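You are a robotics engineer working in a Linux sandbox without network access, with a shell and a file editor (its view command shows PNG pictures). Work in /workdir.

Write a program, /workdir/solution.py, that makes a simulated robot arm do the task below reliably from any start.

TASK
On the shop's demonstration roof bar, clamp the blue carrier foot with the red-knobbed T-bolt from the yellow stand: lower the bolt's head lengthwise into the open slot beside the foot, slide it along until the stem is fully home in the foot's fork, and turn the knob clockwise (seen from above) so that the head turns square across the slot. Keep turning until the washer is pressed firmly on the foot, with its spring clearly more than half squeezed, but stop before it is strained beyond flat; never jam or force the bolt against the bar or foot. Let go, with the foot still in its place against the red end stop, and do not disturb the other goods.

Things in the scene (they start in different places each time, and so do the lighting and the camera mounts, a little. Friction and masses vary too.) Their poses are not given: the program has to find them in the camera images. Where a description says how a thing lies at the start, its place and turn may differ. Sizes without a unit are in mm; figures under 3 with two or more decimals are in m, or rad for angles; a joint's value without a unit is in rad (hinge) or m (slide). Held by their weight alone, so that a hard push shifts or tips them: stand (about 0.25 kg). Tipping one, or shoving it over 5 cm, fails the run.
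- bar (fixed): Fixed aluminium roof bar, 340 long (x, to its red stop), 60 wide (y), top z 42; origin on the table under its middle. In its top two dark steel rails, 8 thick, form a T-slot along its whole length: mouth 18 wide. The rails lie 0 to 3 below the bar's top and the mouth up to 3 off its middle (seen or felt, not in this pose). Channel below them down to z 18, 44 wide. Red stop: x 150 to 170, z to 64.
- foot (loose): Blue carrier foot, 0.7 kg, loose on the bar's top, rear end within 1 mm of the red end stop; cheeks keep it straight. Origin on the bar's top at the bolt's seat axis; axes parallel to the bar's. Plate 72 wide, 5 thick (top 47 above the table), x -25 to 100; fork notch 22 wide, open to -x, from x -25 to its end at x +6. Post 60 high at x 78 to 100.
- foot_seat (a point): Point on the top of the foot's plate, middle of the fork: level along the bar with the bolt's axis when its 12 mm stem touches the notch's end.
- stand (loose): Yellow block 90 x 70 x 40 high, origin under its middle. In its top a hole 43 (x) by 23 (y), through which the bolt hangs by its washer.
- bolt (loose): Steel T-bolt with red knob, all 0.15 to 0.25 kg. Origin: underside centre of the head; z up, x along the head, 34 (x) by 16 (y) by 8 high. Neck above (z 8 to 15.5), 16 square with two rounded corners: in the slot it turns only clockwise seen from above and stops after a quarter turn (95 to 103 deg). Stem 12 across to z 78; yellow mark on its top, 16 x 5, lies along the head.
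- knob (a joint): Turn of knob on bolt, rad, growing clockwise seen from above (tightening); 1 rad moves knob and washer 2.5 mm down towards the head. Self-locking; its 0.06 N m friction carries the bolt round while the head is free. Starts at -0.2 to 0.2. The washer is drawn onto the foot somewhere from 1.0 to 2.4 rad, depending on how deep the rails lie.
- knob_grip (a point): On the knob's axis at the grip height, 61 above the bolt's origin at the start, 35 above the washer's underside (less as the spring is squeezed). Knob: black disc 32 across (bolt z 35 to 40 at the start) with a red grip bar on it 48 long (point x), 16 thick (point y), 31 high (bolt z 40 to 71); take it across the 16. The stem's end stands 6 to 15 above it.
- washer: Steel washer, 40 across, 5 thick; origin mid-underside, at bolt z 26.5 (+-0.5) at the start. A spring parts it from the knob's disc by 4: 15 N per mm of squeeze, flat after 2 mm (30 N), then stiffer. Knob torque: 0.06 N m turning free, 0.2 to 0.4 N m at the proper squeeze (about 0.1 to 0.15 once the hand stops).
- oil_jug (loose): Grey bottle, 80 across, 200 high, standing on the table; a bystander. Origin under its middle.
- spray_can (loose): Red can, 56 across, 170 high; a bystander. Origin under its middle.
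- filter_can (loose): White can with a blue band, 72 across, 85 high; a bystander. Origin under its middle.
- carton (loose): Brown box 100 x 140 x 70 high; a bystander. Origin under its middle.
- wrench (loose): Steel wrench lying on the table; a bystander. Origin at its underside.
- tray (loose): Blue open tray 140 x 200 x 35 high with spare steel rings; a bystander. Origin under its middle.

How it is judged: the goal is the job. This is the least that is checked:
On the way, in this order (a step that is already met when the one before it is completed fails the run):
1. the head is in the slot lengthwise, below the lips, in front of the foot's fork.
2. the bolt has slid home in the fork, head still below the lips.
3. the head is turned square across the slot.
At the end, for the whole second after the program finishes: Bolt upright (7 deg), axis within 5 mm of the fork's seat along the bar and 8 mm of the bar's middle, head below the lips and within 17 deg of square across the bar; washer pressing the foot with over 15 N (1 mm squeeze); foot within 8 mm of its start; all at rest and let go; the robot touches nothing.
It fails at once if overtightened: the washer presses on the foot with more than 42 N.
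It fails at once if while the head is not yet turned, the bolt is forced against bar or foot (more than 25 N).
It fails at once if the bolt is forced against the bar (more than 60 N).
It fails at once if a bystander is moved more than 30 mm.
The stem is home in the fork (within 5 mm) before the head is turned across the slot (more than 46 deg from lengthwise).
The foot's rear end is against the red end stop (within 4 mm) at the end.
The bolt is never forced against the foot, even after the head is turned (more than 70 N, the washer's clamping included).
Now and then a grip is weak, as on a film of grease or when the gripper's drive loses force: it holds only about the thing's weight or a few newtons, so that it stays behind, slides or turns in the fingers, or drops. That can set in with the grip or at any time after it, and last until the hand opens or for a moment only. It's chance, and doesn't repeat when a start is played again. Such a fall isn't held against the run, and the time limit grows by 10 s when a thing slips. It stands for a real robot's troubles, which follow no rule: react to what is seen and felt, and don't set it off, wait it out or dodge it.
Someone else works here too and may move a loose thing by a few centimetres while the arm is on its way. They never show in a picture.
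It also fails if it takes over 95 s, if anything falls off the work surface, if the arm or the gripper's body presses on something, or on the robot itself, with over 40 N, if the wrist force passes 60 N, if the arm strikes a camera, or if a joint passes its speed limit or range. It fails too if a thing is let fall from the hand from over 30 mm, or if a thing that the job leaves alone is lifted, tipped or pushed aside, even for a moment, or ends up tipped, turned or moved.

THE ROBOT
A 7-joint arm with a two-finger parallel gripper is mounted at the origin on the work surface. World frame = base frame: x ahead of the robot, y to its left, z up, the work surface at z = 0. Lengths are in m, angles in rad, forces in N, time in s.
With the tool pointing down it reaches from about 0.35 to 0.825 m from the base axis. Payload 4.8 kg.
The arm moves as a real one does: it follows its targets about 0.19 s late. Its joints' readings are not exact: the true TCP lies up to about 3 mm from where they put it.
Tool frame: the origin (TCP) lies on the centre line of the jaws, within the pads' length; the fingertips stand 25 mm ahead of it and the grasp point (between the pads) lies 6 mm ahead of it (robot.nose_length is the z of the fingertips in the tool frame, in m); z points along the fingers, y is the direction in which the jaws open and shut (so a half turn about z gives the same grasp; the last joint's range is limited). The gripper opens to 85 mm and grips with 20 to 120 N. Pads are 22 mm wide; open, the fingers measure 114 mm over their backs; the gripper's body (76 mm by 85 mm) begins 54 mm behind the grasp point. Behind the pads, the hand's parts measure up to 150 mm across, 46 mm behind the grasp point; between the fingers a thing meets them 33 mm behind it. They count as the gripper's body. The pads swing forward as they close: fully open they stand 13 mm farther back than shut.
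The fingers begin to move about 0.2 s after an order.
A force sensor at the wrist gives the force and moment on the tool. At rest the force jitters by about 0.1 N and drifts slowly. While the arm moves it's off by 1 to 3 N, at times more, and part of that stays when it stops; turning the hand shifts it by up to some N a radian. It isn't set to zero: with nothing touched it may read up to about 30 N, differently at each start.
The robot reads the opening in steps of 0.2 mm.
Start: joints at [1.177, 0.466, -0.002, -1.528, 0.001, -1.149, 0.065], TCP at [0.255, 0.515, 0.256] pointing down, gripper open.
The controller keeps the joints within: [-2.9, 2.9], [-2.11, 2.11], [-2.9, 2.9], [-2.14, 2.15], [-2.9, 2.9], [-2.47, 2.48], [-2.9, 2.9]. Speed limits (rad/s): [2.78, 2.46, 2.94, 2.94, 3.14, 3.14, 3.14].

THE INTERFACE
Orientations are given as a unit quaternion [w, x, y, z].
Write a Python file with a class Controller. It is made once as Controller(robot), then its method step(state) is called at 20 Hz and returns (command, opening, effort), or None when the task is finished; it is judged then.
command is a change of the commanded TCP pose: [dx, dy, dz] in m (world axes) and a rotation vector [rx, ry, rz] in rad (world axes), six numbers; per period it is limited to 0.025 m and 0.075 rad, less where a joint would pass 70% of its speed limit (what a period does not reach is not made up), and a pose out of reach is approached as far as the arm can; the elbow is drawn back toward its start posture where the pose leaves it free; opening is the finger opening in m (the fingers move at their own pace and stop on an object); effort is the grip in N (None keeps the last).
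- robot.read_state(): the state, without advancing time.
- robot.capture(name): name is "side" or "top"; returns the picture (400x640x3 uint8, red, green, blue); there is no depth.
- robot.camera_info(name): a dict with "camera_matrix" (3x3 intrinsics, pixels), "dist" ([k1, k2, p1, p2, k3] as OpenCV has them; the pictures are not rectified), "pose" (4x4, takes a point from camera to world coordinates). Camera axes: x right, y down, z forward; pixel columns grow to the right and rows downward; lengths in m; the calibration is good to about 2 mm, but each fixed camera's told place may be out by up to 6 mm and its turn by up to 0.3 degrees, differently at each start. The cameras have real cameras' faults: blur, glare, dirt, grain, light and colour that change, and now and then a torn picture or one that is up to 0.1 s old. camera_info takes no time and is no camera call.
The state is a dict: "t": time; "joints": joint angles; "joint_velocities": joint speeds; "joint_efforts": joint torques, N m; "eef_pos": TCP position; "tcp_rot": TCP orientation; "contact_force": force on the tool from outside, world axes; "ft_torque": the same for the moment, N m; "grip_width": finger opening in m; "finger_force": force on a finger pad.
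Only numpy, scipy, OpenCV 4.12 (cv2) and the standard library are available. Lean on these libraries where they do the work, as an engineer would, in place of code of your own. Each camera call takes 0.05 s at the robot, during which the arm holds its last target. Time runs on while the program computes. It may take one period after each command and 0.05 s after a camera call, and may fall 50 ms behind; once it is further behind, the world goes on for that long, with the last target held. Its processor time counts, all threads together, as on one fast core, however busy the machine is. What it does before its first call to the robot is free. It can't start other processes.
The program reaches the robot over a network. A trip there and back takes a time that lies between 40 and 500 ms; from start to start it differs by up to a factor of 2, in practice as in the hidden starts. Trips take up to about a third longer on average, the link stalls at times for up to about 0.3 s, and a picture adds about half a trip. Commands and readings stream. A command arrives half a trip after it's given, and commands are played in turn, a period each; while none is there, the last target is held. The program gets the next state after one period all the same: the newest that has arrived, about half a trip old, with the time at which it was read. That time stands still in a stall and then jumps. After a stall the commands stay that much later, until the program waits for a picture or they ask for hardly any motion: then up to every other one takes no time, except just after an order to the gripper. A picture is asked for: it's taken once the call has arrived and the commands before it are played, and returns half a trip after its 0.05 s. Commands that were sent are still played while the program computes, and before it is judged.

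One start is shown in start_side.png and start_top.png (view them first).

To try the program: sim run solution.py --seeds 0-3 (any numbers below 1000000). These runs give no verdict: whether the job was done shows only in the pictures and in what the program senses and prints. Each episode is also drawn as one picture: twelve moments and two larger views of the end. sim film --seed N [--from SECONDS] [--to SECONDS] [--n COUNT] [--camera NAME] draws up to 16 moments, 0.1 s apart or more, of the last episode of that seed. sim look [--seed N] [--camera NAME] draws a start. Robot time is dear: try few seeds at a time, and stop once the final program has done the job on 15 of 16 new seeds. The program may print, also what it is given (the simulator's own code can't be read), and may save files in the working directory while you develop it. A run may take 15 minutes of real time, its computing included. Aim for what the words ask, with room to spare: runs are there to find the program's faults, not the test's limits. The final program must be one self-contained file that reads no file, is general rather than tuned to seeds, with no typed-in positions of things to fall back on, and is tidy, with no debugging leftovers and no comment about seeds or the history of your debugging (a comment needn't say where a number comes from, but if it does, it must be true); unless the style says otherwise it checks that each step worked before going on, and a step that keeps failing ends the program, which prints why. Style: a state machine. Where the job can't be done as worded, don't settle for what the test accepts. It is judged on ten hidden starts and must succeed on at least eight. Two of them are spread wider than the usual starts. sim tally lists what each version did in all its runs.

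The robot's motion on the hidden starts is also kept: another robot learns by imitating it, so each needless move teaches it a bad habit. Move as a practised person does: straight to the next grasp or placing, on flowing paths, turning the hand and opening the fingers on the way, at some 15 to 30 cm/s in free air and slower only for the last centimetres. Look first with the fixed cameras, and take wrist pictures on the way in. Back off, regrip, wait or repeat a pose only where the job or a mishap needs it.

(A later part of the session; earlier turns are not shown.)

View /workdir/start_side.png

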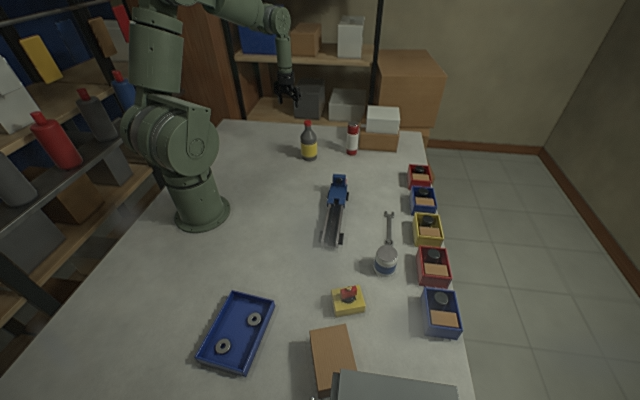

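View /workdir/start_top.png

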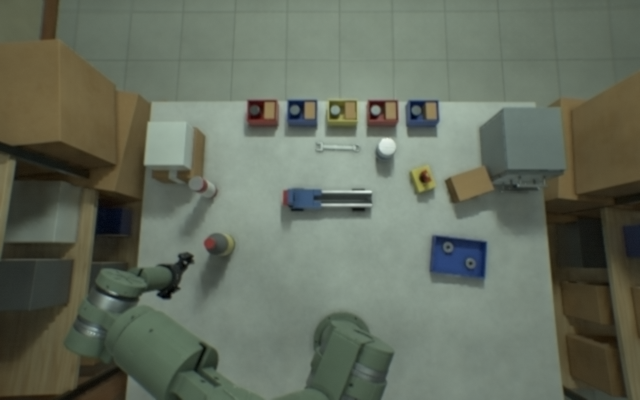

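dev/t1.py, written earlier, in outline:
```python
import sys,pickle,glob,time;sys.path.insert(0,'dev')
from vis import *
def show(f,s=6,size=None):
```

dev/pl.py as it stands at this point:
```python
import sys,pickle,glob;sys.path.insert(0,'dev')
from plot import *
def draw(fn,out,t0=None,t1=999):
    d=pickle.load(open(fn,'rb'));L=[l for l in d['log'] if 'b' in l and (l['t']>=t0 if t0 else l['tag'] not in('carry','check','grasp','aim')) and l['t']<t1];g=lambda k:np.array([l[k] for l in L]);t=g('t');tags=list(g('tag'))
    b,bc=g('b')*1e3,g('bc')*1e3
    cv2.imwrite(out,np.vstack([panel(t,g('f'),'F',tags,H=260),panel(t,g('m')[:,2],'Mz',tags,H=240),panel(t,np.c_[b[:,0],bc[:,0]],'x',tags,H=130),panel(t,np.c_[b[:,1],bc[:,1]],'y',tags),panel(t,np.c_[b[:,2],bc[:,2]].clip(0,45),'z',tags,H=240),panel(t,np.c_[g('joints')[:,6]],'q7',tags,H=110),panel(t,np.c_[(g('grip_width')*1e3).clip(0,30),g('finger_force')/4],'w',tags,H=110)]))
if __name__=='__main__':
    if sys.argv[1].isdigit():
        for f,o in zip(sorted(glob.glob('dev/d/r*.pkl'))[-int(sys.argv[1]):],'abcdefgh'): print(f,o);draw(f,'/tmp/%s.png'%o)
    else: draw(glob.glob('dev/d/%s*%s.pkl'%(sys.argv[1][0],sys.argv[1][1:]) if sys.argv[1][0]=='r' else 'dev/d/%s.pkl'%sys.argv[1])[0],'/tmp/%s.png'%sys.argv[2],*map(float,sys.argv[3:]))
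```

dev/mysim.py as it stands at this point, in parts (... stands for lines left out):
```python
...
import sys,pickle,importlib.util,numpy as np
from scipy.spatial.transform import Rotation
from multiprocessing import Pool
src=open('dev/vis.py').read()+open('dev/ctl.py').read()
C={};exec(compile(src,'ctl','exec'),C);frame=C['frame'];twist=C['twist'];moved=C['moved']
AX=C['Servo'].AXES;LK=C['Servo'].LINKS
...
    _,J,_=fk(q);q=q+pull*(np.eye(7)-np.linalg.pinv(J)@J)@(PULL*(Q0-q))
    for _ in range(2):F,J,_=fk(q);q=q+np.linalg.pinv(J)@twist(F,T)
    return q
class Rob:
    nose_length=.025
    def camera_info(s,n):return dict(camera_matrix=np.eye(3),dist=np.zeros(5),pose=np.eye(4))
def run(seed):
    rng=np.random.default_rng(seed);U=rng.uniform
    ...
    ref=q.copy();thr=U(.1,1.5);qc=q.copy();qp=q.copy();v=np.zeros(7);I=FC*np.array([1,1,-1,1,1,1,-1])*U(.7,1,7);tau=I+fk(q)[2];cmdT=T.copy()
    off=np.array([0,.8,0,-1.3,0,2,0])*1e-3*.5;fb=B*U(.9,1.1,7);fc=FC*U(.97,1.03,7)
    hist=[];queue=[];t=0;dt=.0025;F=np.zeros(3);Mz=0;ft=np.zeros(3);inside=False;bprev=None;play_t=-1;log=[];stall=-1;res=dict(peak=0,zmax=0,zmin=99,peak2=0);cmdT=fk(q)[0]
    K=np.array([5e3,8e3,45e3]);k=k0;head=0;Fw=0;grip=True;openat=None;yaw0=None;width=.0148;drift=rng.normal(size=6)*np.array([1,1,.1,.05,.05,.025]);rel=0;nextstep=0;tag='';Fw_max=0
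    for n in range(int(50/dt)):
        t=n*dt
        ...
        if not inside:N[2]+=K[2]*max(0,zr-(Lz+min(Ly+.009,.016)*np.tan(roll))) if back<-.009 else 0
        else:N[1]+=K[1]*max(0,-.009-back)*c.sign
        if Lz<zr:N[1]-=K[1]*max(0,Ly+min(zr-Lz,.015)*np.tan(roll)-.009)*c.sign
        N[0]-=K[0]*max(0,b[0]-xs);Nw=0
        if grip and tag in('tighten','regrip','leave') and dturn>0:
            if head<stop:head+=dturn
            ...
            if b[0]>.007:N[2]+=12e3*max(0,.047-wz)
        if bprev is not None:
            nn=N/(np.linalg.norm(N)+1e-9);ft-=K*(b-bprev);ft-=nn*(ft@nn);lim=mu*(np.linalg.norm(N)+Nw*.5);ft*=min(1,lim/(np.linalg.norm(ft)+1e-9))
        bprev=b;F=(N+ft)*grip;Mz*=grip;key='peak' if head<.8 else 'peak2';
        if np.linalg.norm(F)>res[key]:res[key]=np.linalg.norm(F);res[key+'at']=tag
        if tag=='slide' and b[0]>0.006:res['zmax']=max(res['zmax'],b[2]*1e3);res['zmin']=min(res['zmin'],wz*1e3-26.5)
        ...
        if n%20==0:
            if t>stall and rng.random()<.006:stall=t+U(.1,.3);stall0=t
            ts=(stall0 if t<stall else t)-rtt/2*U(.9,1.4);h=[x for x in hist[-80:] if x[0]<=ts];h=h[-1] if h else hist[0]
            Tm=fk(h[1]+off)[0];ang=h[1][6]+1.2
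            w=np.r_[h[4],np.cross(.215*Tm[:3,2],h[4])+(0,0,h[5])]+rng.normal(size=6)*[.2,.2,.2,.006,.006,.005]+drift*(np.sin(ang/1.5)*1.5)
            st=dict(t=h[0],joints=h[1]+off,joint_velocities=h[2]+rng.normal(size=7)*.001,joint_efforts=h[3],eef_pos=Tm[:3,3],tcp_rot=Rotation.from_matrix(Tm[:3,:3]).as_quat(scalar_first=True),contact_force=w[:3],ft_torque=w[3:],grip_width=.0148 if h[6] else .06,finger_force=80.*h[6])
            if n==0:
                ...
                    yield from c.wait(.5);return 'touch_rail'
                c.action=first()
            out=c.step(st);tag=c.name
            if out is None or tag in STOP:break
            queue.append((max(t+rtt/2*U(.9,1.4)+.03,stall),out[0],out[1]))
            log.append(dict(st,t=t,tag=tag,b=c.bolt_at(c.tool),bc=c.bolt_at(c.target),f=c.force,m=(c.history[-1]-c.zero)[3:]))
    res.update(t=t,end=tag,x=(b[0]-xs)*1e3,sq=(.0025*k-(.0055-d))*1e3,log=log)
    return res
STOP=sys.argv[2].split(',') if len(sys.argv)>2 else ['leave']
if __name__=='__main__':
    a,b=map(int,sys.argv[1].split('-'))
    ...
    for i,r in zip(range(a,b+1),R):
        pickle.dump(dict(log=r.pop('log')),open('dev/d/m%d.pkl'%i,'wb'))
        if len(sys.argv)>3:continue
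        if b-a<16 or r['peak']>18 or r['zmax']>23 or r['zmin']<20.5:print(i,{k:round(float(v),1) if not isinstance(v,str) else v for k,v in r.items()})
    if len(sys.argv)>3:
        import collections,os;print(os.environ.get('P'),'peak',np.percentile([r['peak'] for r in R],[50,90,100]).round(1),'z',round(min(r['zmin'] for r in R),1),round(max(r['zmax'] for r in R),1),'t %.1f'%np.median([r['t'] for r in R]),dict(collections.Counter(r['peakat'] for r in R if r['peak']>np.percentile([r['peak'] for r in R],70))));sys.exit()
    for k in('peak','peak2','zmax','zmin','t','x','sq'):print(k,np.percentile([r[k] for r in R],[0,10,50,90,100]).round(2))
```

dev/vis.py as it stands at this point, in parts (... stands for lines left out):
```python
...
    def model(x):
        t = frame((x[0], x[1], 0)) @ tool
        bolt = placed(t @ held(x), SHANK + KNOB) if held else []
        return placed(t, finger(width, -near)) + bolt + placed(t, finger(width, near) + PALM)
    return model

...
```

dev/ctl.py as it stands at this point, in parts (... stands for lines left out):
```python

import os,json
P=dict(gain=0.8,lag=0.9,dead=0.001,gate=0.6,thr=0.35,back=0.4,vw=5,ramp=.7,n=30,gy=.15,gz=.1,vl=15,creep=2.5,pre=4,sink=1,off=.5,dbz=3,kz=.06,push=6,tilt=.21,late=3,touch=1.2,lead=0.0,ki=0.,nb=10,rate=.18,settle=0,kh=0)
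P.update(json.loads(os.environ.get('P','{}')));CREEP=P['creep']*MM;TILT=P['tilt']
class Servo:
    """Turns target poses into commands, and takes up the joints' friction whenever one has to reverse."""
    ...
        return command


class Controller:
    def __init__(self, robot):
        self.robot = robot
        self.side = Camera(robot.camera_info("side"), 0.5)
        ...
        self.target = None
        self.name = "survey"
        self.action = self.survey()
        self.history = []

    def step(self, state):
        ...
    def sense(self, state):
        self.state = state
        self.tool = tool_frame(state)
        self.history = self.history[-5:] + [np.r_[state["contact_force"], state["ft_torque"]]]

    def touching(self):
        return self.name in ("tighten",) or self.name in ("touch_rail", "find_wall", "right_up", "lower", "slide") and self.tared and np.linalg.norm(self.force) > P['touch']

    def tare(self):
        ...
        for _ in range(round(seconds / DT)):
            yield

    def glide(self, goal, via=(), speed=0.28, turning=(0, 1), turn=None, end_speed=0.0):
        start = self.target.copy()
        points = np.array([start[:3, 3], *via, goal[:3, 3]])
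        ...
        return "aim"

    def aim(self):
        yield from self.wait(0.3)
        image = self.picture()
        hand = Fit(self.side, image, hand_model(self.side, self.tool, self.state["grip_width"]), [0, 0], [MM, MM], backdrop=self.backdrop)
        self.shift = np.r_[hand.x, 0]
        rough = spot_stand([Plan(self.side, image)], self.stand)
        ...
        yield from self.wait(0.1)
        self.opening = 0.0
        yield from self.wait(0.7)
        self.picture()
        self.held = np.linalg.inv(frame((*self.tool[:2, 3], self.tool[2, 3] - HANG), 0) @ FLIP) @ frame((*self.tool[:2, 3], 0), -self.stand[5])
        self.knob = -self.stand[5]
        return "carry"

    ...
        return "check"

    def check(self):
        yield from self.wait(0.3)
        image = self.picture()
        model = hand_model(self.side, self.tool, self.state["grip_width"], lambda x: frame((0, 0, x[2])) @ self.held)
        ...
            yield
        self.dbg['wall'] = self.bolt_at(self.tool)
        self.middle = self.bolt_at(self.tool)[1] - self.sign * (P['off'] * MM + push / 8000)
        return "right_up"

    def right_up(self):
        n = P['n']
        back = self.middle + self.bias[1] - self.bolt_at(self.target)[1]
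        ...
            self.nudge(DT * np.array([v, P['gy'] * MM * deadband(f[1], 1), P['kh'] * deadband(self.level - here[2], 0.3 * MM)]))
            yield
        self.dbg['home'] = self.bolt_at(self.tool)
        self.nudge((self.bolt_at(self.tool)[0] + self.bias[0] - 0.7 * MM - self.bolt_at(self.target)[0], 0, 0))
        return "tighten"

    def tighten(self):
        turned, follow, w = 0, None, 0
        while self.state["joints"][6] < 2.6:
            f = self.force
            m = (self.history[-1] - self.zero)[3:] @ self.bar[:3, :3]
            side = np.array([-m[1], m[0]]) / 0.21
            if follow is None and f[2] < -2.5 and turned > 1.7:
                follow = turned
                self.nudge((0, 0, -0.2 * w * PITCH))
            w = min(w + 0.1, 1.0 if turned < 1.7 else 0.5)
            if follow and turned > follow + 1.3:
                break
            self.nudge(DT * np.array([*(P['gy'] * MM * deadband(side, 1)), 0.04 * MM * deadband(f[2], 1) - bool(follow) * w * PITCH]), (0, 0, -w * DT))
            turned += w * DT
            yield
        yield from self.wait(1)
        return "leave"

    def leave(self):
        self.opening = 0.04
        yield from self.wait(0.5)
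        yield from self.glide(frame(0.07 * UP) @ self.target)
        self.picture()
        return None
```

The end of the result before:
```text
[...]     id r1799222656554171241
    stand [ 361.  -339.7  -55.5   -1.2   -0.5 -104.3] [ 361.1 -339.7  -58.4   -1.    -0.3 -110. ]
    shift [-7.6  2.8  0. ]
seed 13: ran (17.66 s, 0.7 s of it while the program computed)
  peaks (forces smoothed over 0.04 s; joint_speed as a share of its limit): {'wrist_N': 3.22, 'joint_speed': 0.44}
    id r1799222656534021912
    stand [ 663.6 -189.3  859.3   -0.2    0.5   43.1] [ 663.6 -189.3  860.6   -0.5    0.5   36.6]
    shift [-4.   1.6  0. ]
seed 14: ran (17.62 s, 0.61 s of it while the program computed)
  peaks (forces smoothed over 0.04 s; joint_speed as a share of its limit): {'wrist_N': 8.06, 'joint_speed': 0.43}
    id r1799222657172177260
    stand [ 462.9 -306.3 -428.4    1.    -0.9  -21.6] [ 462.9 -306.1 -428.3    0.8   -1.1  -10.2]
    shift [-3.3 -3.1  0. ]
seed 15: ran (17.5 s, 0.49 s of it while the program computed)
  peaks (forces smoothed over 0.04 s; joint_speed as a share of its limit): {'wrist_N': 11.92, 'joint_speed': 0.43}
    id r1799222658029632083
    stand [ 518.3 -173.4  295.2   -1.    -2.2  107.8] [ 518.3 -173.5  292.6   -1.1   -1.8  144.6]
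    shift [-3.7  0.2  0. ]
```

```bash
cd /workdir; cat > dev/t17.py <<'E'
import sys,pickle,glob;sys.path.insert(0,'dev')
from t1 import *
from multiprocessing import Pool
FLIP=frame(rot=np.diag([1.,-1,-1]))
def one(a):
    fn,g=a;A=[]
    d=pickle.load(open(fn,'rb'));cam=Camera(d['info']['side'],.5);lin=lambda im:255*(im/255.)**g;ref=np.percentile(lin(d['pics'][0][1])[150:330,250:400],99);L=lambda im:lin(im)*230/ref
    bg=L(d['pics'][0][1]);P=[p for p in d['pics'][2:]];z=tool_frame(P[1][2])[2,3]-.0135;s=d['dbg']['stand'][1];out=[]
    T=tool_frame(P[0][2]);f=Fit(cam,L(P[0][1]),hand_model(cam,T,P[0][2]['grip_width']),[0,0],[.001]*2,backdrop=bg,rounds=20);aim=f.x*1e3;A.append(show(f,3))
    rows=[];Y=[];H=[]
    for _,im,st,tag in P[2:]:
        T=tool_frame(st);m=hand_model(cam,T,st['grip_width'],lambda x:np.linalg.inv(T)@frame((x[2]-x[0],x[3]-x[1],0))@T@frame((0,0,z))@FLIP)
        f=Fit(cam,L(im),m,np.r_[aim,aim]*1e-3,[.001]*4,backdrop=bg,rounds=20);A.append(show(f,3));H.append(f.x[:2]*1e3)
        rows+=[[1,0,T[0,0]],[0,1,T[1,0]]];Y+=list(f.x[2:]*1e3)
    w=np.linalg.lstsq(np.array(rows),np.array(Y),rcond=None)[0];Tg=tool_frame(P[1][2]);knob=apply(frame((*s[:2],0),s[2]),(*s[3:5],0))
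    pred=lambda sh:((knob[:2]-Tg[:2,3])*1e3-sh)@Tg[:2,0]
    return fn[-10:],'aim',aim,'hand',np.array(H)[::2].ravel(),'bolt shift,ex',w,'res %.1f'%np.std(np.array(rows)@w-Y),'ex pred aim %.1f hand %.1f bolt %.1f'%(pred(aim),pred(np.mean(H,0)),pred(w[:2])),'yaw %.0f'%np.degrees(s[2]+s[5]),[A[i] for i in(0,1,3,5)]
with Pool(4) as p:
  for g in(2.2,1.):
    R=p.map(one,[(f,g) for f in sorted(glob.glob('dev/d/c*.pkl'))])
    for r in R:print(*r[:-1])
    cv2.imwrite('/tmp/%s.png'%'ab'[g>1],grid(sum([r[-1] for r in R[2:]],[]),4))
E
OMP_NUM_THREADS=1 python3 dev/t17.py
```

View /tmp/a.png

```text
526409.pkl aim [-3.1 -7. ] hand [-2.9 -7.1 -3.3 -7.4 -2.9 -8.7] bolt shift,ex [-2.2 -9.2 -2.9] res 0.8 ex pred aim -0.5 hand -0.8 bolt -2.0 yaw -13
483115.pkl aim [-5. -3.] hand [-4.3 -4.5 -5.2 -3.6 -4.9 -4.6] bolt shift,ex [-4.  -4.5 -3.2] res 1.3 ex pred aim -0.4 hand -0.8 bolt -1.8 yaw -18
239869.pkl aim [-3.9  1.3] hand [-3.8  0.4 -4.6  0.8 -3.8  0.5] bolt shift,ex [-2.4 -3.   1.5] res 1.4 ex pred aim -0.2 hand 0.5 bolt 1.9 yaw 47
151646.pkl aim [-3.6 -1. ] hand [-3.1 -2.7 -3.3 -2.7 -3.8 -2.7] bolt shift,ex [-2.8 -7.9 -1. ] res 1.4 ex pred aim -0.5 hand -1.2 bolt -3.6 yaw -20
021912.pkl aim [-4.1  0.8] hand [-4.5  0.1 -4.3  2.  -4.8  0.6] bolt shift,ex [-4.7 -1.7  2.1] res 1.1 ex pred aim 0.2 hand 0.4 bolt 2.6 yaw 51
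171241.pkl aim [-7.4  2.6] hand [-6.7  1.6 -6.   2.8 -6.4  2.7] bolt shift,ex [-5.5 -1.2 -0.9] res 0.6 ex pred aim -0.8 hand -1.8 bolt -3.2 yaw -10
177260.pkl aim [-3.2 -3.5] hand [-3.1 -4.2 -2.6 -5.2 -3.3 -4.9] bolt shift,ex [-2.5 -5.8 -2. ] res 0.8 ex pred aim -0.8 hand -1.6 bolt -2.3 yaw -25
632083.pkl aim [-3.5 -0. ] hand [-3.5  0.7 -3.6 -0.4 -2.9 -0.8] bolt shift,ex [-3.5 -5.3  0.2] res 1.5 ex pred aim -0.7 hand -0.7 bolt 1.5 yaw 25
526409.pkl aim [-3.  -6.6] hand [-2.6 -7.3 -2.9 -7.4 -2.7 -8.3] bolt shift,ex [-2.3 -7.4 -2.3] res 0.7 ex pred aim -0.5 hand -1.0 bolt -1.4 yaw -13
483115.pkl aim [-4.8 -2.9] hand [-4.4 -3.8 -4.8 -3.8 -4.7 -4.3] bolt shift,ex [-4.2 -3.5 -2.7] res 1.1 ex pred aim -0.5 hand -0.9 bolt -1.3 yaw -18
239869.pkl aim [-3.9  1.7] hand [-3.7  1.5 -4.4  1.  -3.8  1.2] bolt shift,ex [-2.9 -0.7  2.8] res 1.7 ex pred aim -0.5 hand -0.0 bolt 0.6 yaw 47
151646.pkl aim [-3.5 -0.8] hand [-3.  -2.2 -3.3 -1.6 -3.6 -2.7] bolt shift,ex [-3.  -4.2 -1.4] res 1.1 ex pred aim -0.5 hand -1.2 bolt -2.2 yaw -20
021912.pkl aim [-4.   1.7] hand [-4.4  0.8 -4.3  2.5 -4.8  1. ] bolt shift,ex [-4.9 -0.9  2.6] res 1.3 ex pred aim -0.5 hand 0.0 bolt 2.1 yaw 51
171241.pkl aim [-7.6  2.8] hand [-7.   1.8 -6.3  2.6 -6.8  2.7] bolt shift,ex [-6.2  0.6 -0.2] res 0.6 ex pred aim -0.5 hand -1.4 bolt -2.3 yaw -10
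177260.pkl aim [-3.3 -3.1] hand [-3.2 -3.8 -2.8 -4.7 -3.3 -4.5] bolt shift,ex [-2.4 -5.8 -1.4] res 0.8 ex pred aim -0.5 hand -1.3 bolt -2.5 yaw -25
632083.pkl aim [-3.7  0.2] hand [-3.5  1.  -3.7 -0.1 -2.9 -0.5] bolt shift,ex [-4.1 -3.2  1.1] res 0.9 ex pred aim -0.6 hand -0.8 bolt 1.2 yaw 25
```

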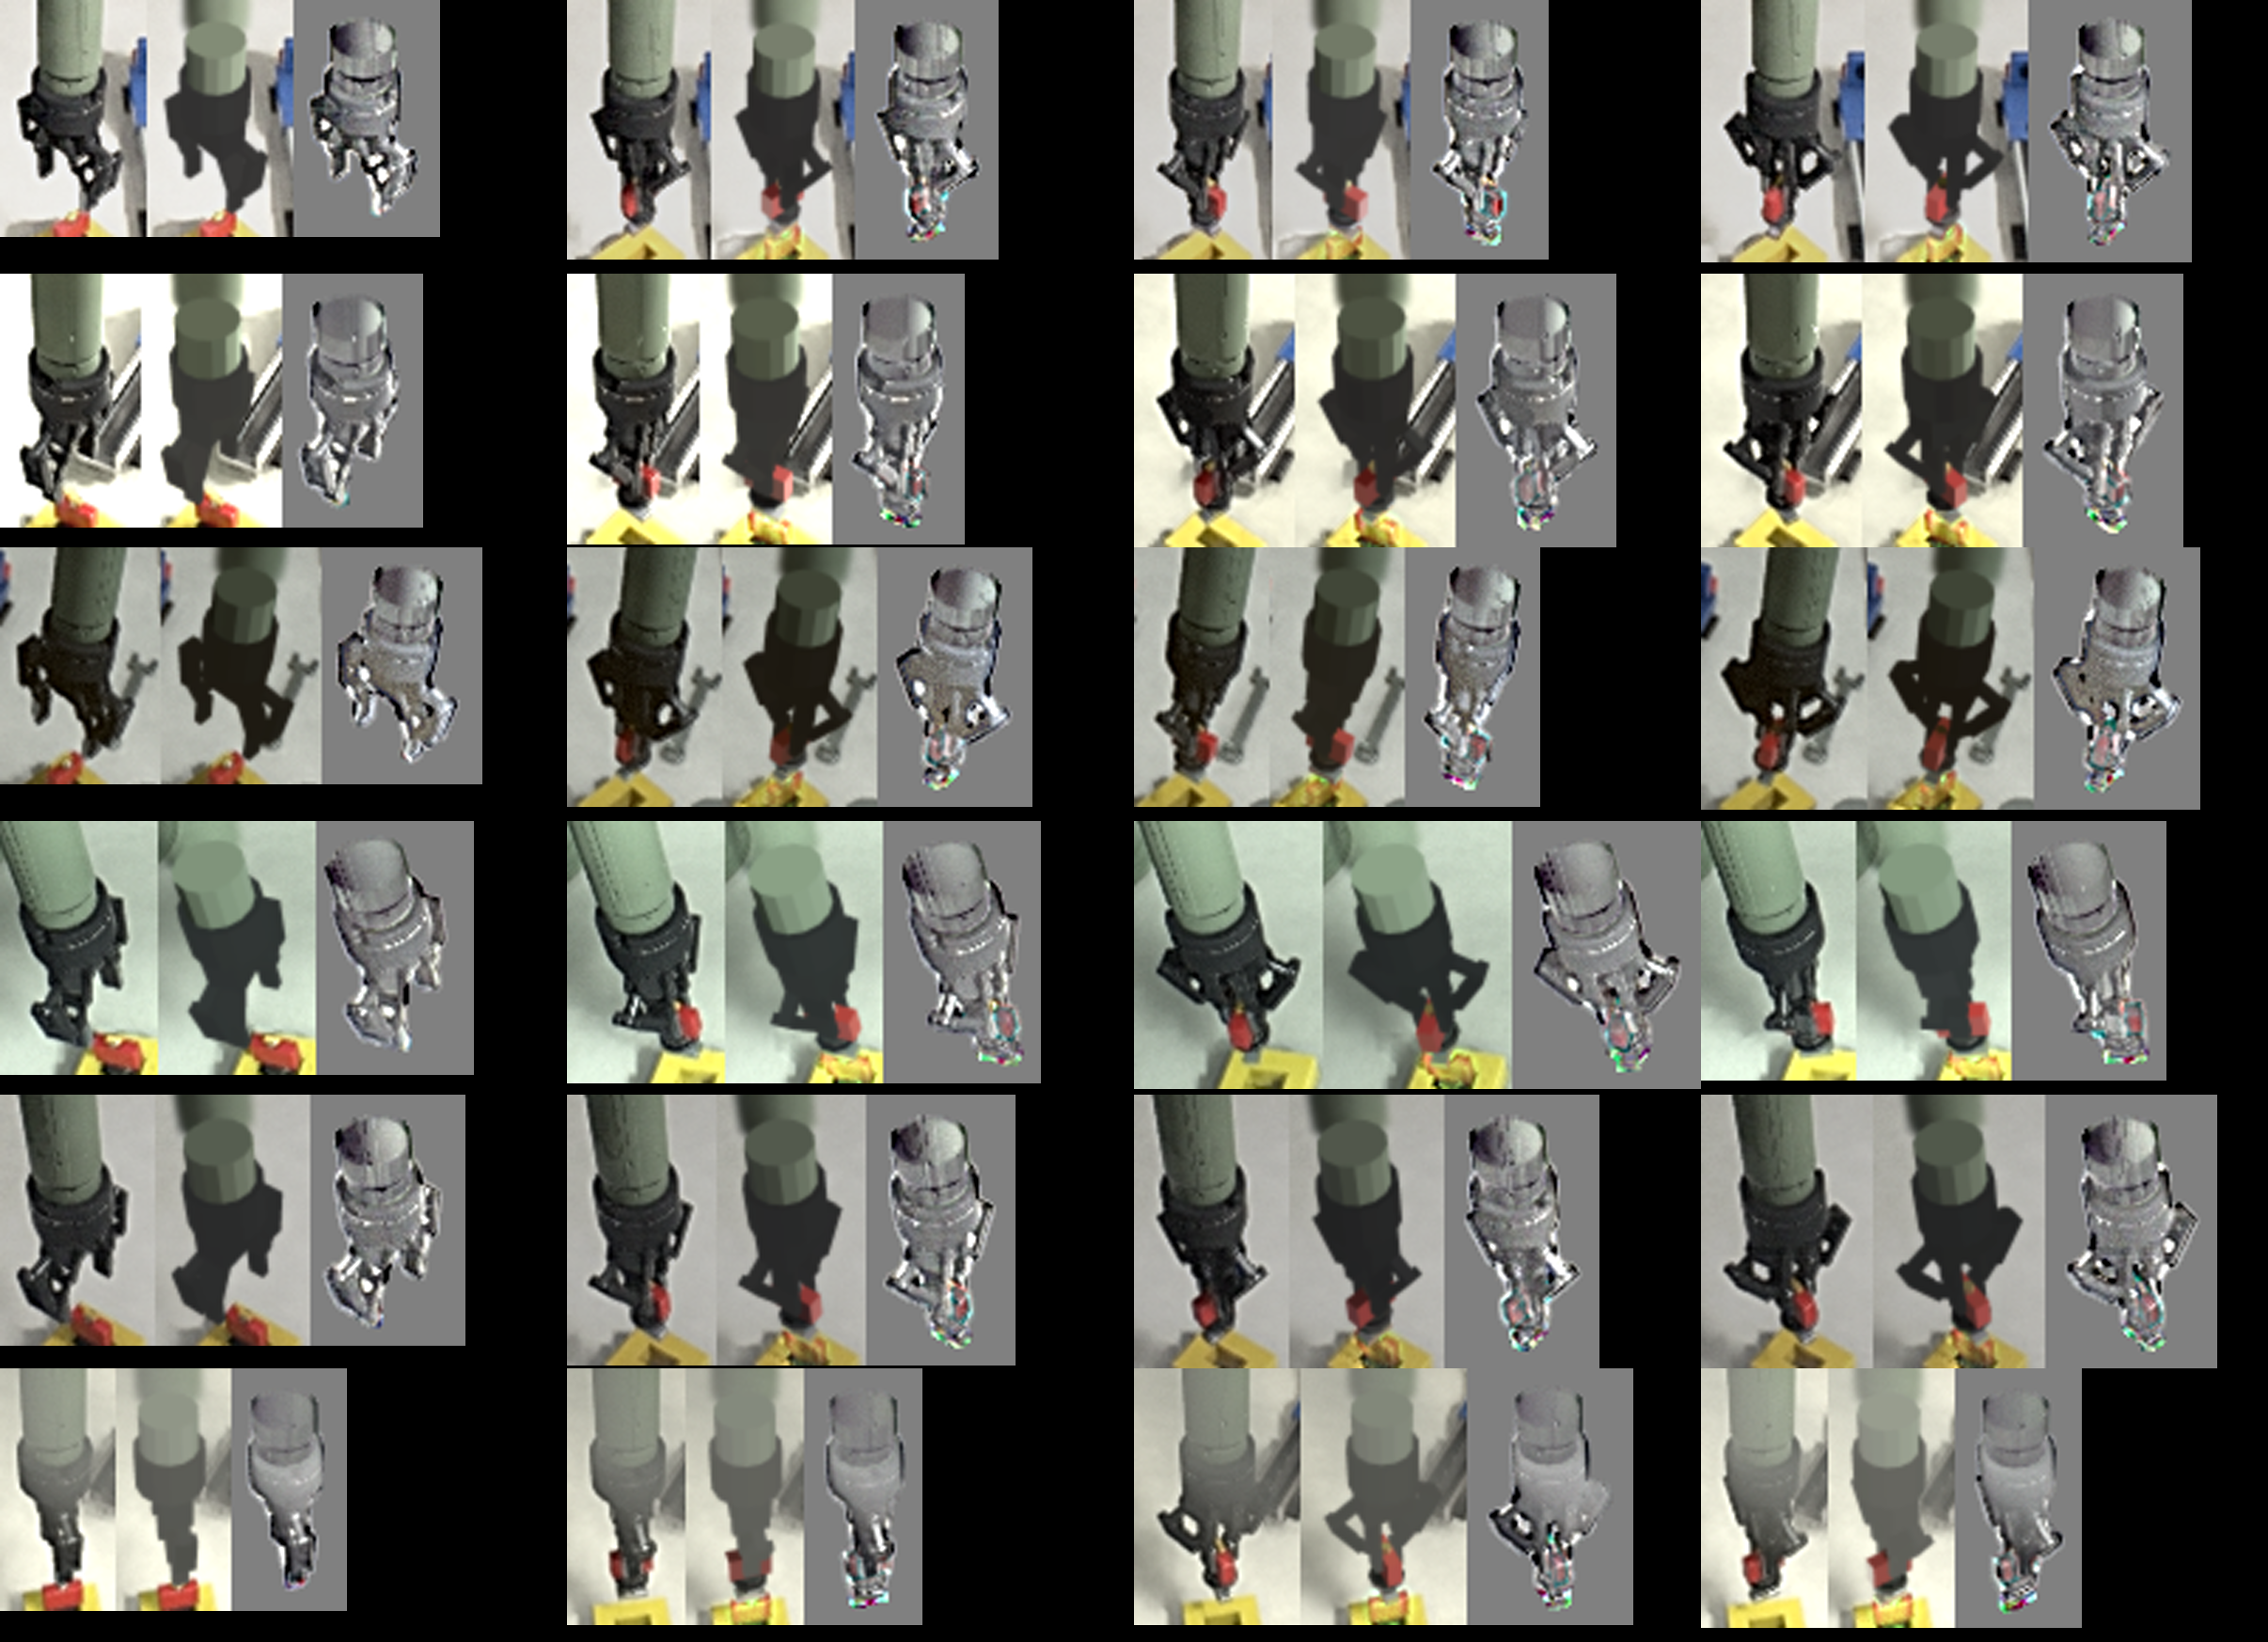

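```bash
cd /workdir; python3 - <<'E'
s=open('dev/vis.py').read()
s=s.replace('''        return placed(t, finger(width, -near)) + bolt + placed(t, finger(width, near) + PALM)''','''        t = t @ frame((0, 0, -3 * MM))
        return placed(t, finger(width, -near)) + bolt + placed(t, finger(width, near) + PALM)''')
open('dev/vis.py','w').write(s)
s=open('dev/ctl.py').read()
a=s.index('P=dict(');b=s.index('P.update(json')
s=s[:a]+'''P=dict(gain=0.8,lag=0.9,dead=0.001,gate=0.6,thr=0.35,back=0.4,vw=5,ramp=.8,n=30,gy=.15,vl=15,creep=2.5,off=.5,dbz=3,kz=.06,push=6,tilt=.2,late=3,touch=1.2,lead=0.0,nb=10,rate=.18,kh=0,vs=4,sink=3.5,keep=4,gs=.2,rel=.5,w=.75,gt=.25,pull=9,acc=1.,dec=1.5,cg=1.,hold=1)
'''+s[b:]
s=s.replace('''class Controller:
''','''class Clamp:
    """Tells from the knob's torque at which angle the washer is drawn onto the foot."""
    ONSETS = np.arange(2.1, 4.9, 0.02)

    def __init__(self):
        self.rows, self.hints = [], []

    def add(self, angle, yaw, torque, force, grip):
        if not 1.35 < angle < 1.95:
            stopped = angle > 1.95
            sideways = [force[1] * (grip % 2 == k) for k in (0, 1)]
            self.rows.append([angle, torque - PITCH * force[2] * stopped, 1, np.cos(yaw), np.sin(yaw), stopped, *sideways])

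    def estimate(self):
        """Onset angle, and whether the rise in torque has been seen."""
        if len(self.rows) < 8 or self.rows[-1][0] < self.ONSETS[0]:
            return self.ONSETS[-1], False
        rows = np.array(self.rows, float)
        angle, torque = rows[:, :2].T
        terms = np.dstack([np.broadcast_to(rows[:, 2:], (len(self.ONSETS), *rows[:, 2:].shape)), (angle - self.ONSETS[:, None]).clip(0)]) / 0.012
        expected = np.array([0, 0, 0, 0.06, 0, 0, 0.39])
        firmness = np.array([5, 0.5, 0.5, 0.015, 0.002, 0.002, 0.09]) ** -2
        misfit = torque / 0.012 - terms @ expected
        normal = terms.transpose(0, 2, 1) @ terms + np.diag(firmness)
        pull = (terms * misfit[..., None]).sum(1)
        cost = (misfit ** 2).sum(1) - (pull * np.linalg.solve(normal, pull[..., None])[..., 0]).sum(1)
        if self.hints:
            cost += 8 * np.log1p(((self.ONSETS - np.median(self.hints)) / 0.25) ** 2 / 8)
        likelihood = np.exp((cost.min() - cost) / 2)
        onset = likelihood @ self.ONSETS / likelihood.sum()
        return onset, cost[self.ONSETS >= angle[-1]].min(initial=np.inf) - cost.min() > 25


class Controller:
''')
s=s.replace('self.name in ("tighten",) or self.name in ("touch_rail", "find_wall", "right_up",','self.name in ("tighten", "regrip", "leave") and self.state["grip_width"] < 0.02 or self.name in ("touch_rail", "find_wall", "sink",')
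s=s.replace('return "right_up"','return "sink"')
a=s.index('    def right_up');b=s.index('    def slide')
s=s[:a]+'''    def sink(self):
        depth = self.bolt_at(self.tool)[2] - P['sink'] * MM
        while self.bolt_at(self.tool)[2] > depth:
            f = self.force
            v = P['vs'] * MM * np.clip(1 - (f[2] - 0.6 * abs(f[1]) - 1) / 3, -0.3, 1)
            self.nudge(DT * np.array([0, P['gs'] * MM * (f[1] + self.sign * P['keep']) - self.sign * np.tan(TILT) * v, -v]))
            yield
        self.middle = self.bolt_at(self.tool)[1] + self.force[1] / 8000 - self.sign * P['rel'] * MM
        return "lower"

    def lower(self):
        self.level = 21.7 * MM + PITCH / 2 * self.knob
        n = P['n']
        back = self.middle + self.bias[1] - self.bolt_at(self.target)[1]
        v, i = P['vs'] * MM, 0
        while (left := self.bolt_at(self.target)[2] - self.bias[2] - self.level) > 0.05 * MM or i < n:
            f = self.force
            v = min(v + 1 * MM, P['vl'] * MM * (0.4 if i < n * P['hold'] else 1), 2 * MM + 3 * left, max(left, 0) / DT)
            share = ease((i + 1) / n) - ease(i / n)
            self.nudge((0, back * (ease((i + 1) / P['nb']) - ease(i / P['nb'])) + DT * P['gy'] * MM * deadband(f[1], 1), -v * DT), (self.sign * TILT * share, 0, 0), (0, 0, 7 * MM))
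            i += 1
            yield
        self.dbg['low'] = self.bolt_at(self.tool)
        return "slide"

'''+s[b:]
s=s.replace('''        self.nudge((self.bolt_at(self.tool)[0] + self.bias[0] - 0.7 * MM - self.bolt_at(self.target)[0], 0, 0))
''','''        self.home = self.bolt_at(self.tool)[0] - 0.7 * MM
        self.nudge((self.home + self.bias[0] - self.bolt_at(self.target)[0], 0, 0))
        self.clamp, self.turned, self.grips = Clamp(), 0.0, 0
''')
a=s.index('    def tighten');
s=s[:a]+'''    def tighten(self):
        w, start = 0, self.turned
        angle, yaw = self.turned, yaw_of(self.tool)
        while True:
            step = wrap(yaw - yaw_of(self.tool))
            angle, yaw = angle + step, yaw_of(self.tool)
            wrench = self.history[-1] - self.zero
            f, here = self.force, self.bolt_at(self.tool)
            moment = wrench[3:] @ self.bar[:3, :3]
            side = np.array([-moment[1], moment[0]]) / 0.215
            if step > 0.008 and angle > start + 0.1:
                self.clamp.add(angle, yaw, -wrench[3:] @ self.tool[:3, 2], wrench[:3] @ self.tool[:3, :3], self.grips)
                if f[2] < -6 and angle > 1.9 and not self.grips:
                    self.clamp.hints.append(angle + (here[2] + f[2] / 45000 - 20.5 * MM - PITCH * self.knob) / PITCH)
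            onset, seen = self.clamp.estimate()
            left = onset + 0.62 - self.turned
            room = 2.78 - self.state["joints"][6] - (self.turned - angle)
            if seen and left < 0.01 and self.turned - angle < P['cg']:
                self.dbg['onset'] = np.array([onset, np.median(self.clamp.hints or [0]), self.turned, self.state["joints"][6]])
                return "leave"
            if room < 0.01:
                return "leave" if seen and left < 0.08 else "regrip"
            w = min(w + P['acc'] * DT, P['w'], np.sqrt(2 * P['dec'] * max(min(left, room), 0)), max(left, 0) / DT)
            shift = P['gt'] * MM * deadband(side, 1.5) + (0.8 * max(self.home - 1 * MM - here[0], 0), 0)
            follow = max(w, 0.3) * PITCH * np.clip((-f[2] - 2) / P['pull'], 0, 1.5)
            self.nudge(DT * np.r_[shift, -follow], (0, 0, -w * DT))
            self.turned += w * DT
            yield

    def regrip(self):
        self.opening = 0.07
        yield from self.wait(0.5)
        centre = (self.target @ self.held)[:3, 3]
        yield from self.glide(frame(centre) @ frame(yaw=np.pi) @ frame(-centre) @ self.target, turn=np.pi)
        self.opening = 0
        self.grips += 1
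        yield from self.wait(1.0)
        return "tighten"

    def leave(self):
        yield from self.wait(0.1)
        self.opening = 0.04
        yield from self.wait(0.5)
        yield from self.glide(frame(0.07 * UP) @ self.target)
        self.robot.capture("side")
        return None
'''
s=s.replace('''        self.held = np.linalg.inv(frame((*self.tool[:2, 3], self.tool[2, 3] - HANG), 0) @ FLIP) @ frame((*self.tool[:2, 3], 0), -self.stand[5])
''','''        along = (goal[:3, 3] - self.tool[:3, 3]) @ self.tool[:3, 0]
        self.held = frame((along, 0, self.tool[2, 3] - HANG)) @ FLIP @ frame(yaw=-self.stand[5])
''').replace("        self.picture()\n        along","        along")
s=s.replace('''        yield from self.wait(0.3)
        image''','''        yield from self.settle()
        image''').replace('''    def glide(''','''    def settle(self):
        for i in range(20):
            if i > 5 and np.linalg.norm(self.tool[:3, 3] - self.track[0]) < 0.8 * MM:
                return
            yield

    def glide(''').replace("        self.history = self.history[-5:]","        self.track = self.track[-2:] + [self.tool[:3, 3]]\n        self.history = self.history[-5:]").replace("        self.history = []","        self.history, self.track = [], []")
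open('dev/ctl.py','w').write(s)
s=open('dev/mysim.py').read()
s=s.replace("        N[0]-=K[0]*max(0,b[0]-xs);Nw=0","        if head>=stop:N[1]=-K[1]*(b[1]-yc)\n        N[0]-=K[0]*max(0,b[0]-xs);Nw=0")
s=s.replace("if out is None or tag in STOP:break","if out is None or tag in STOP or tag=='leave' and not grip:break").replace("else ['leave']","else []")
s=s.replace("class Rob:\n","class Rob:\n    def capture(s,n):pass\n")
s=s.replace("[1,1,.1,.05,.05,.025]","[1.5,1.5,.1,.1,.1,.08]").replace("(np.sin(ang/1.5)*1.5)","(np.sin(ang+ph)-np.sin(ph))*1.5").replace("rel=0;","ph=U(0,6,6);").replace("ang=h[1][6]+1.2","ang=np.arctan2(Tm[1,0],Tm[0,0])-np.arctan2(T[1,0],T[0,0])")
s=s.replace("np.cross(.215*Tm[:3,2],h[4])","np.cross(.215*Tm[:3,2]+true[0,3]*Tm[:3,0],h[4])")
s=s.replace("key='peak' if head<.8 else 'peak2';","key='peak' if head<.8 else 'peak2';Fw_max=max(Fw_max,Nw if Nw<30 else 30+(Nw-30)*2)")
s=s.replace("log=log)","fw=Fw_max,grips=getattr(c,'grips',0),log=log)").replace("'x','sq')","'x','sq','fw','grips')")
s=s.replace("'t %.1f'%np.median","'p2',np.percentile([r['peak2'] for r in R],[50,90,100]).round(0),'fw %.0f'%max(r['fw'] for r in R),'sq',np.percentile([r['sq'] for r in R],[0,50,100]).round(2),'x %.1f'%min(r['x'] for r in R),'t %.1f'%np.median").replace("print(os.environ","np.set_printoptions(suppress=True);print(os.environ")
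s=s.replace("or r['zmin']<20.5","or r['zmin']<20.5 or r['peak2']>30 or abs(r['sq']-1.55)>.25")
open('dev/mysim.py','w').write(s)
E
export OMP_NUM_THREADS=1; python3 dev/mysim.py 0-39 none; python3 dev/pl.py m1 a
```

View /tmp/a.png

```text
0 {'peak': 13.1, 'zmax': 22.2, 'zmin': 21.2, 'peak2': 32.8, 'peakat': 'find_wall', 'peak2at': 'regrip', 't': 26.2, 'end': 'leave', 'x': 1.1, 'sq': 1.7, 'fw': 31.4, 'grips': 1.0}
3 {'peak': 12.2, 'zmax': 22.9, 'zmin': 22.1, 'peak2': 29.2, 'peakat': 'sink', 'peak2at': 'leave', 't': 18.9, 'end': 'leave', 'x': 0.5, 'sq': 1.9, 'fw': 28.0, 'grips': 0.0}
4 {'peak': 12.1, 'zmax': 22.6, 'zmin': 21.1, 'peak2': 31.5, 'peakat': 'sink', 'peak2at': 'leave', 't': 18.9, 'end': 'leave', 'x': 0.8, 'sq': 1.7, 'fw': 21.9, 'grips': 0.0}
5 {'peak': 14.9, 'zmax': 22.4, 'zmin': 20.2, 'peak2': 26.9, 'peakat': 'find_wall', 'peak2at': 'regrip', 't': 25.1, 'end': 'leave', 'x': 0.8, 'sq': 1.7, 'fw': 60.9, 'grips': 1.0}
6 {'peak': 10.9, 'zmax': 23.0, 'zmin': 21.1, 'peak2': 20.3, 'peakat': 'sink', 'peak2at': 'leave', 't': 19.2, 'end': 'leave', 'x': 2.3, 'sq': 1.9, 'fw': 27.8, 'grips': 0.0}
7 {'peak': 19.1, 'zmax': 19.7, 'zmin': 19.0, 'peak2': 103.2, 'peakat': 'slide', 'peak2at': 'regrip', 't': 24.4, 'end': 'leave', 'x': -33.3, 'sq': 2.7, 'fw': 52.1, 'grips': 1.0}
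8 {'peak': 12.0, 'zmax': 22.3, 'zmin': 21.6, 'peak2': 28.8, 'peakat': 'lower', 'peak2at': 'regrip', 't': 24.7, 'end': 'leave', 'x': 0.7, 'sq': 1.8, 'fw': 28.8, 'grips': 1.0}
9 {'peak': 10.4, 'zmax': 22.5, 'zmin': 20.6, 'peak2': 24.4, 'peakat': 'sink', 'peak2at': 'leave', 't': 20.2, 'end': 'leave', 'x': -0.8, 'sq': 1.9, 'fw': 23.7, 'grips': 0.0}
10 {'peak': 14.0, 'zmax': 23.4, 'zmin': 22.3, 'peak2': 29.0, 'peakat': 'sink', 'peak2at': 'leave', 't': 19.6, 'end': 'leave', 'x': 1.1, 'sq': 1.8, 'fw': 19.6, 'grips': 0.0}
12 {'peak': 14.1, 'zmax': 20.4, 'zmin': 20.0, 'peak2': 131.3, 'peakat': 'tighten', 'peak2at': 'regrip', 't': 25.2, 'end': 'leave', 'x': 0.9, 'sq': 2.2, 'fw': 24.6, 'grips': 1.0}
13 {'peak': 12.9, 'zmax': 23.7, 'zmin': 21.4, 'peak2': 18.5, 'peakat': 'slide', 'peak2at': 'leave', 't': 19.0, 'end': 'leave', 'x': 1.1, 'sq': 1.8, 'fw': 23.5, 'grips': 0.0}
14 {'peak': 12.9, 'zmax': 22.4, 'zmin': 21.6, 'peak2': 25.7, 'peakat': 'sink', 'peak2at': 'leave', 't': 19.8, 'end': 'leave', 'x': -0.8, 'sq': 1.9, 'fw': 24.4, 'grips': 0.0}
15 {'peak': 12.4, 'zmax': 20.9, 'zmin': 20.3, 'peak2': 22.8, 'peakat': 'sink', 'peak2at': 'leave', 't': 19.7, 'end': 'leave', 'x': 2.0, 'sq': 1.9, 'fw': 20.9, 'grips': 0.0}
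16 {'peak': 12.0, 'zmax': 20.6, 'zmin': 20.1, 'peak2': 23.6, 'peakat': 'lower', 'peak2at': 'leave', 't': 19.6, 'end': 'leave', 'x': 0.5, 'sq': 1.8, 'fw': 20.1, 'grips': 0.0}
17 {'peak': 10.1, 'zmax': 23.2, 'zmin': 20.8, 'peak2': 17.0, 'peakat': 'lower', 'peak2at': 'leave', 't': 19.6, 'end': 'leave', 'x': 0.9, 'sq': 1.8, 'fw': 22.7, 'grips': 0.0}
18 {'peak': 13.0, 'zmax': 21.9, 'zmin': 21.1, 'peak2': 24.4, 'peakat': 'lower', 'peak2at': 'leave', 't': 19.8, 'end': 'leave', 'x': 2.3, 'sq': 1.8, 'fw': 26.7, 'grips': 0.0}
21 {'peak': 10.2, 'zmax': 22.2, 'zmin': 20.1, 'peak2': 19.9, 'peakat': 'sink', 'peak2at': 'leave', 't': 19.9, 'end': 'leave', 'x': 0.5, 'sq': 1.9, 'fw': 25.2, 'grips': 0.0}
22 {'peak': 12.0, 'zmax': 21.8, 'zmin': 21.7, 'peak2': 21.6, 'peakat': 'lower', 'peak2at': 'leave', 't': 20.7, 'end': 'leave', 'x': 0.2, 'sq': 1.9, 'fw': 26.0, 'grips': 0.0}
23 {'peak': 13.8, 'zmax': 22.1, 'zmin': 21.9, 'peak2': 44.8, 'peakat': 'lower', 'peak2at': 'regrip', 't': 25.6, 'end': 'leave', 'x': -0.5, 'sq': 1.9, 'fw': 19.1, 'grips': 1.0}
24 {'peak': 12.4, 'zmax': 24.2, 'zmin': 21.3, 'peak2': 23.5, 'peakat': 'find_wall', 'peak2at': 'leave', 't': 19.3, 'end': 'leave', 'x': -0.5, 'sq': 1.8, 'fw': 25.0, 'grips': 0.0}
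25 {'peak': 10.7, 'zmax': 23.0, 'zmin': 21.9, 'peak2': 17.9, 'peakat': 'sink', 'peak2at': 'leave', 't': 18.9, 'end': 'leave', 'x': 0.4, 'sq': 1.7, 'fw': 22.0, 'grips': 0.0}
26 {'peak': 12.0, 'zmax': 22.1, 'zmin': 21.8, 'peak2': 18.1, 'peakat': 'lower', 'peak2at': 'tighten', 't': 19.0, 'end': 'leave', 'x': 0.2, 'sq': 1.9, 'fw': 23.9, 'grips': 0.0}
27 {'peak': 21.1, 'zmax': 22.0, 'zmin': 20.8, 'peak2': 34.7, 'peakat': 'find_wall', 'peak2at': 'regrip', 't': 26.0, 'end': 'leave', 'x': 0.6, 'sq': 1.7, 'fw': 18.2, 'grips': 1.0}
28 {'peak': 9.9, 'zmax': 23.4, 'zmin': 20.9, 'peak2': 23.1, 'peakat': 'sink', 'peak2at': 'leave', 't': 19.9, 'end': 'leave', 'x': 0.7, 'sq': 1.7, 'fw': 21.0, 'grips': 0.0}
29 {'peak': 12.3, 'zmax': 23.0, 'zmin': 21.8, 'peak2': 25.1, 'peakat': 'sink', 'peak2at': 'leave', 't': 18.9, 'end': 'leave', 'x': 0.7, 'sq': 1.8, 'fw': 24.2, 'grips': 0.0}
30 {'peak': 17.1, 'zmax': 21.6, 'zmin': 21.2, 'peak2': 36.1, 'peakat': 'lower', 'peak2at': 'regrip', 't': 25.1, 'end': 'leave', 'x': -0.1, 'sq': 1.6, 'fw': 35.3, 'grips': 1.0}
31 {'peak': 13.6, 'zmax': 22.7, 'zmin': 20.8, 'peak2': 23.3, 'peakat': 'tighten', 'peak2at': 'leave', 't': 18.6, 'end': 'leave', 'x': 0.2, 'sq': 1.8, 'fw': 24.8, 'grips': 0.0}
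33 {'peak': 11.4, 'zmax': 22.7, 'zmin': 21.7, 'peak2': 27.4, 'peakat': 'sink', 'peak2at': 'leave', 't': 19.3, 'end': 'leave', 'x': 1.2, 'sq': 1.8, 'fw': 24.7, 'grips': 0.0}
34 {'peak': 21.2, 'zmax': 21.8, 'zmin': 21.1, 'peak2': 22.6, 'peakat': 'find_wall', 'peak2at': 'leave', 't': 20.5, 'end': 'leave', 'x': -0.1, 'sq': 1.9, 'fw': 24.6, 'grips': 0.0}
36 {'peak': 13.8, 'zmax': 22.1, 'zmin': 21.6, 'peak2': 23.3, 'peakat': 'sink', 'peak2at': 'leave', 't': 20.7, 'end': 'leave', 'x': 0.9, 'sq': 1.8, 'fw': 24.3, 'grips': 0.0}
38 {'peak': 10.2, 'zmax': 22.5, 'zmin': 21.3, 'peak2': 29.5, 'peakat': 'sink', 'peak2at': 'leave', 't': 19.2, 'end': 'leave', 'x': -1.1, 'sq': 1.9, 'fw': 26.3, 'grips': 0.0}
peak [ 9.88 10.37 12.31 15.28 21.16]
peak2 [ 15.33  18.43  24.18  34.88 131.28]
zmax [19.68 21.53 22.44 23.18 24.23]
zmin [19.02 20.21 21.49 21.91 22.56]
t [18.1  18.85 19.77 25.6  26.2 ]
x [-33.26  -0.57   0.54   1.24   2.31]
sq [1.56 1.71 1.81 1.91 2.72]
fw [18.16 20.09 24.32 29.02 60.9 ]
grips [0. 0. 0. 1. 1.]
```

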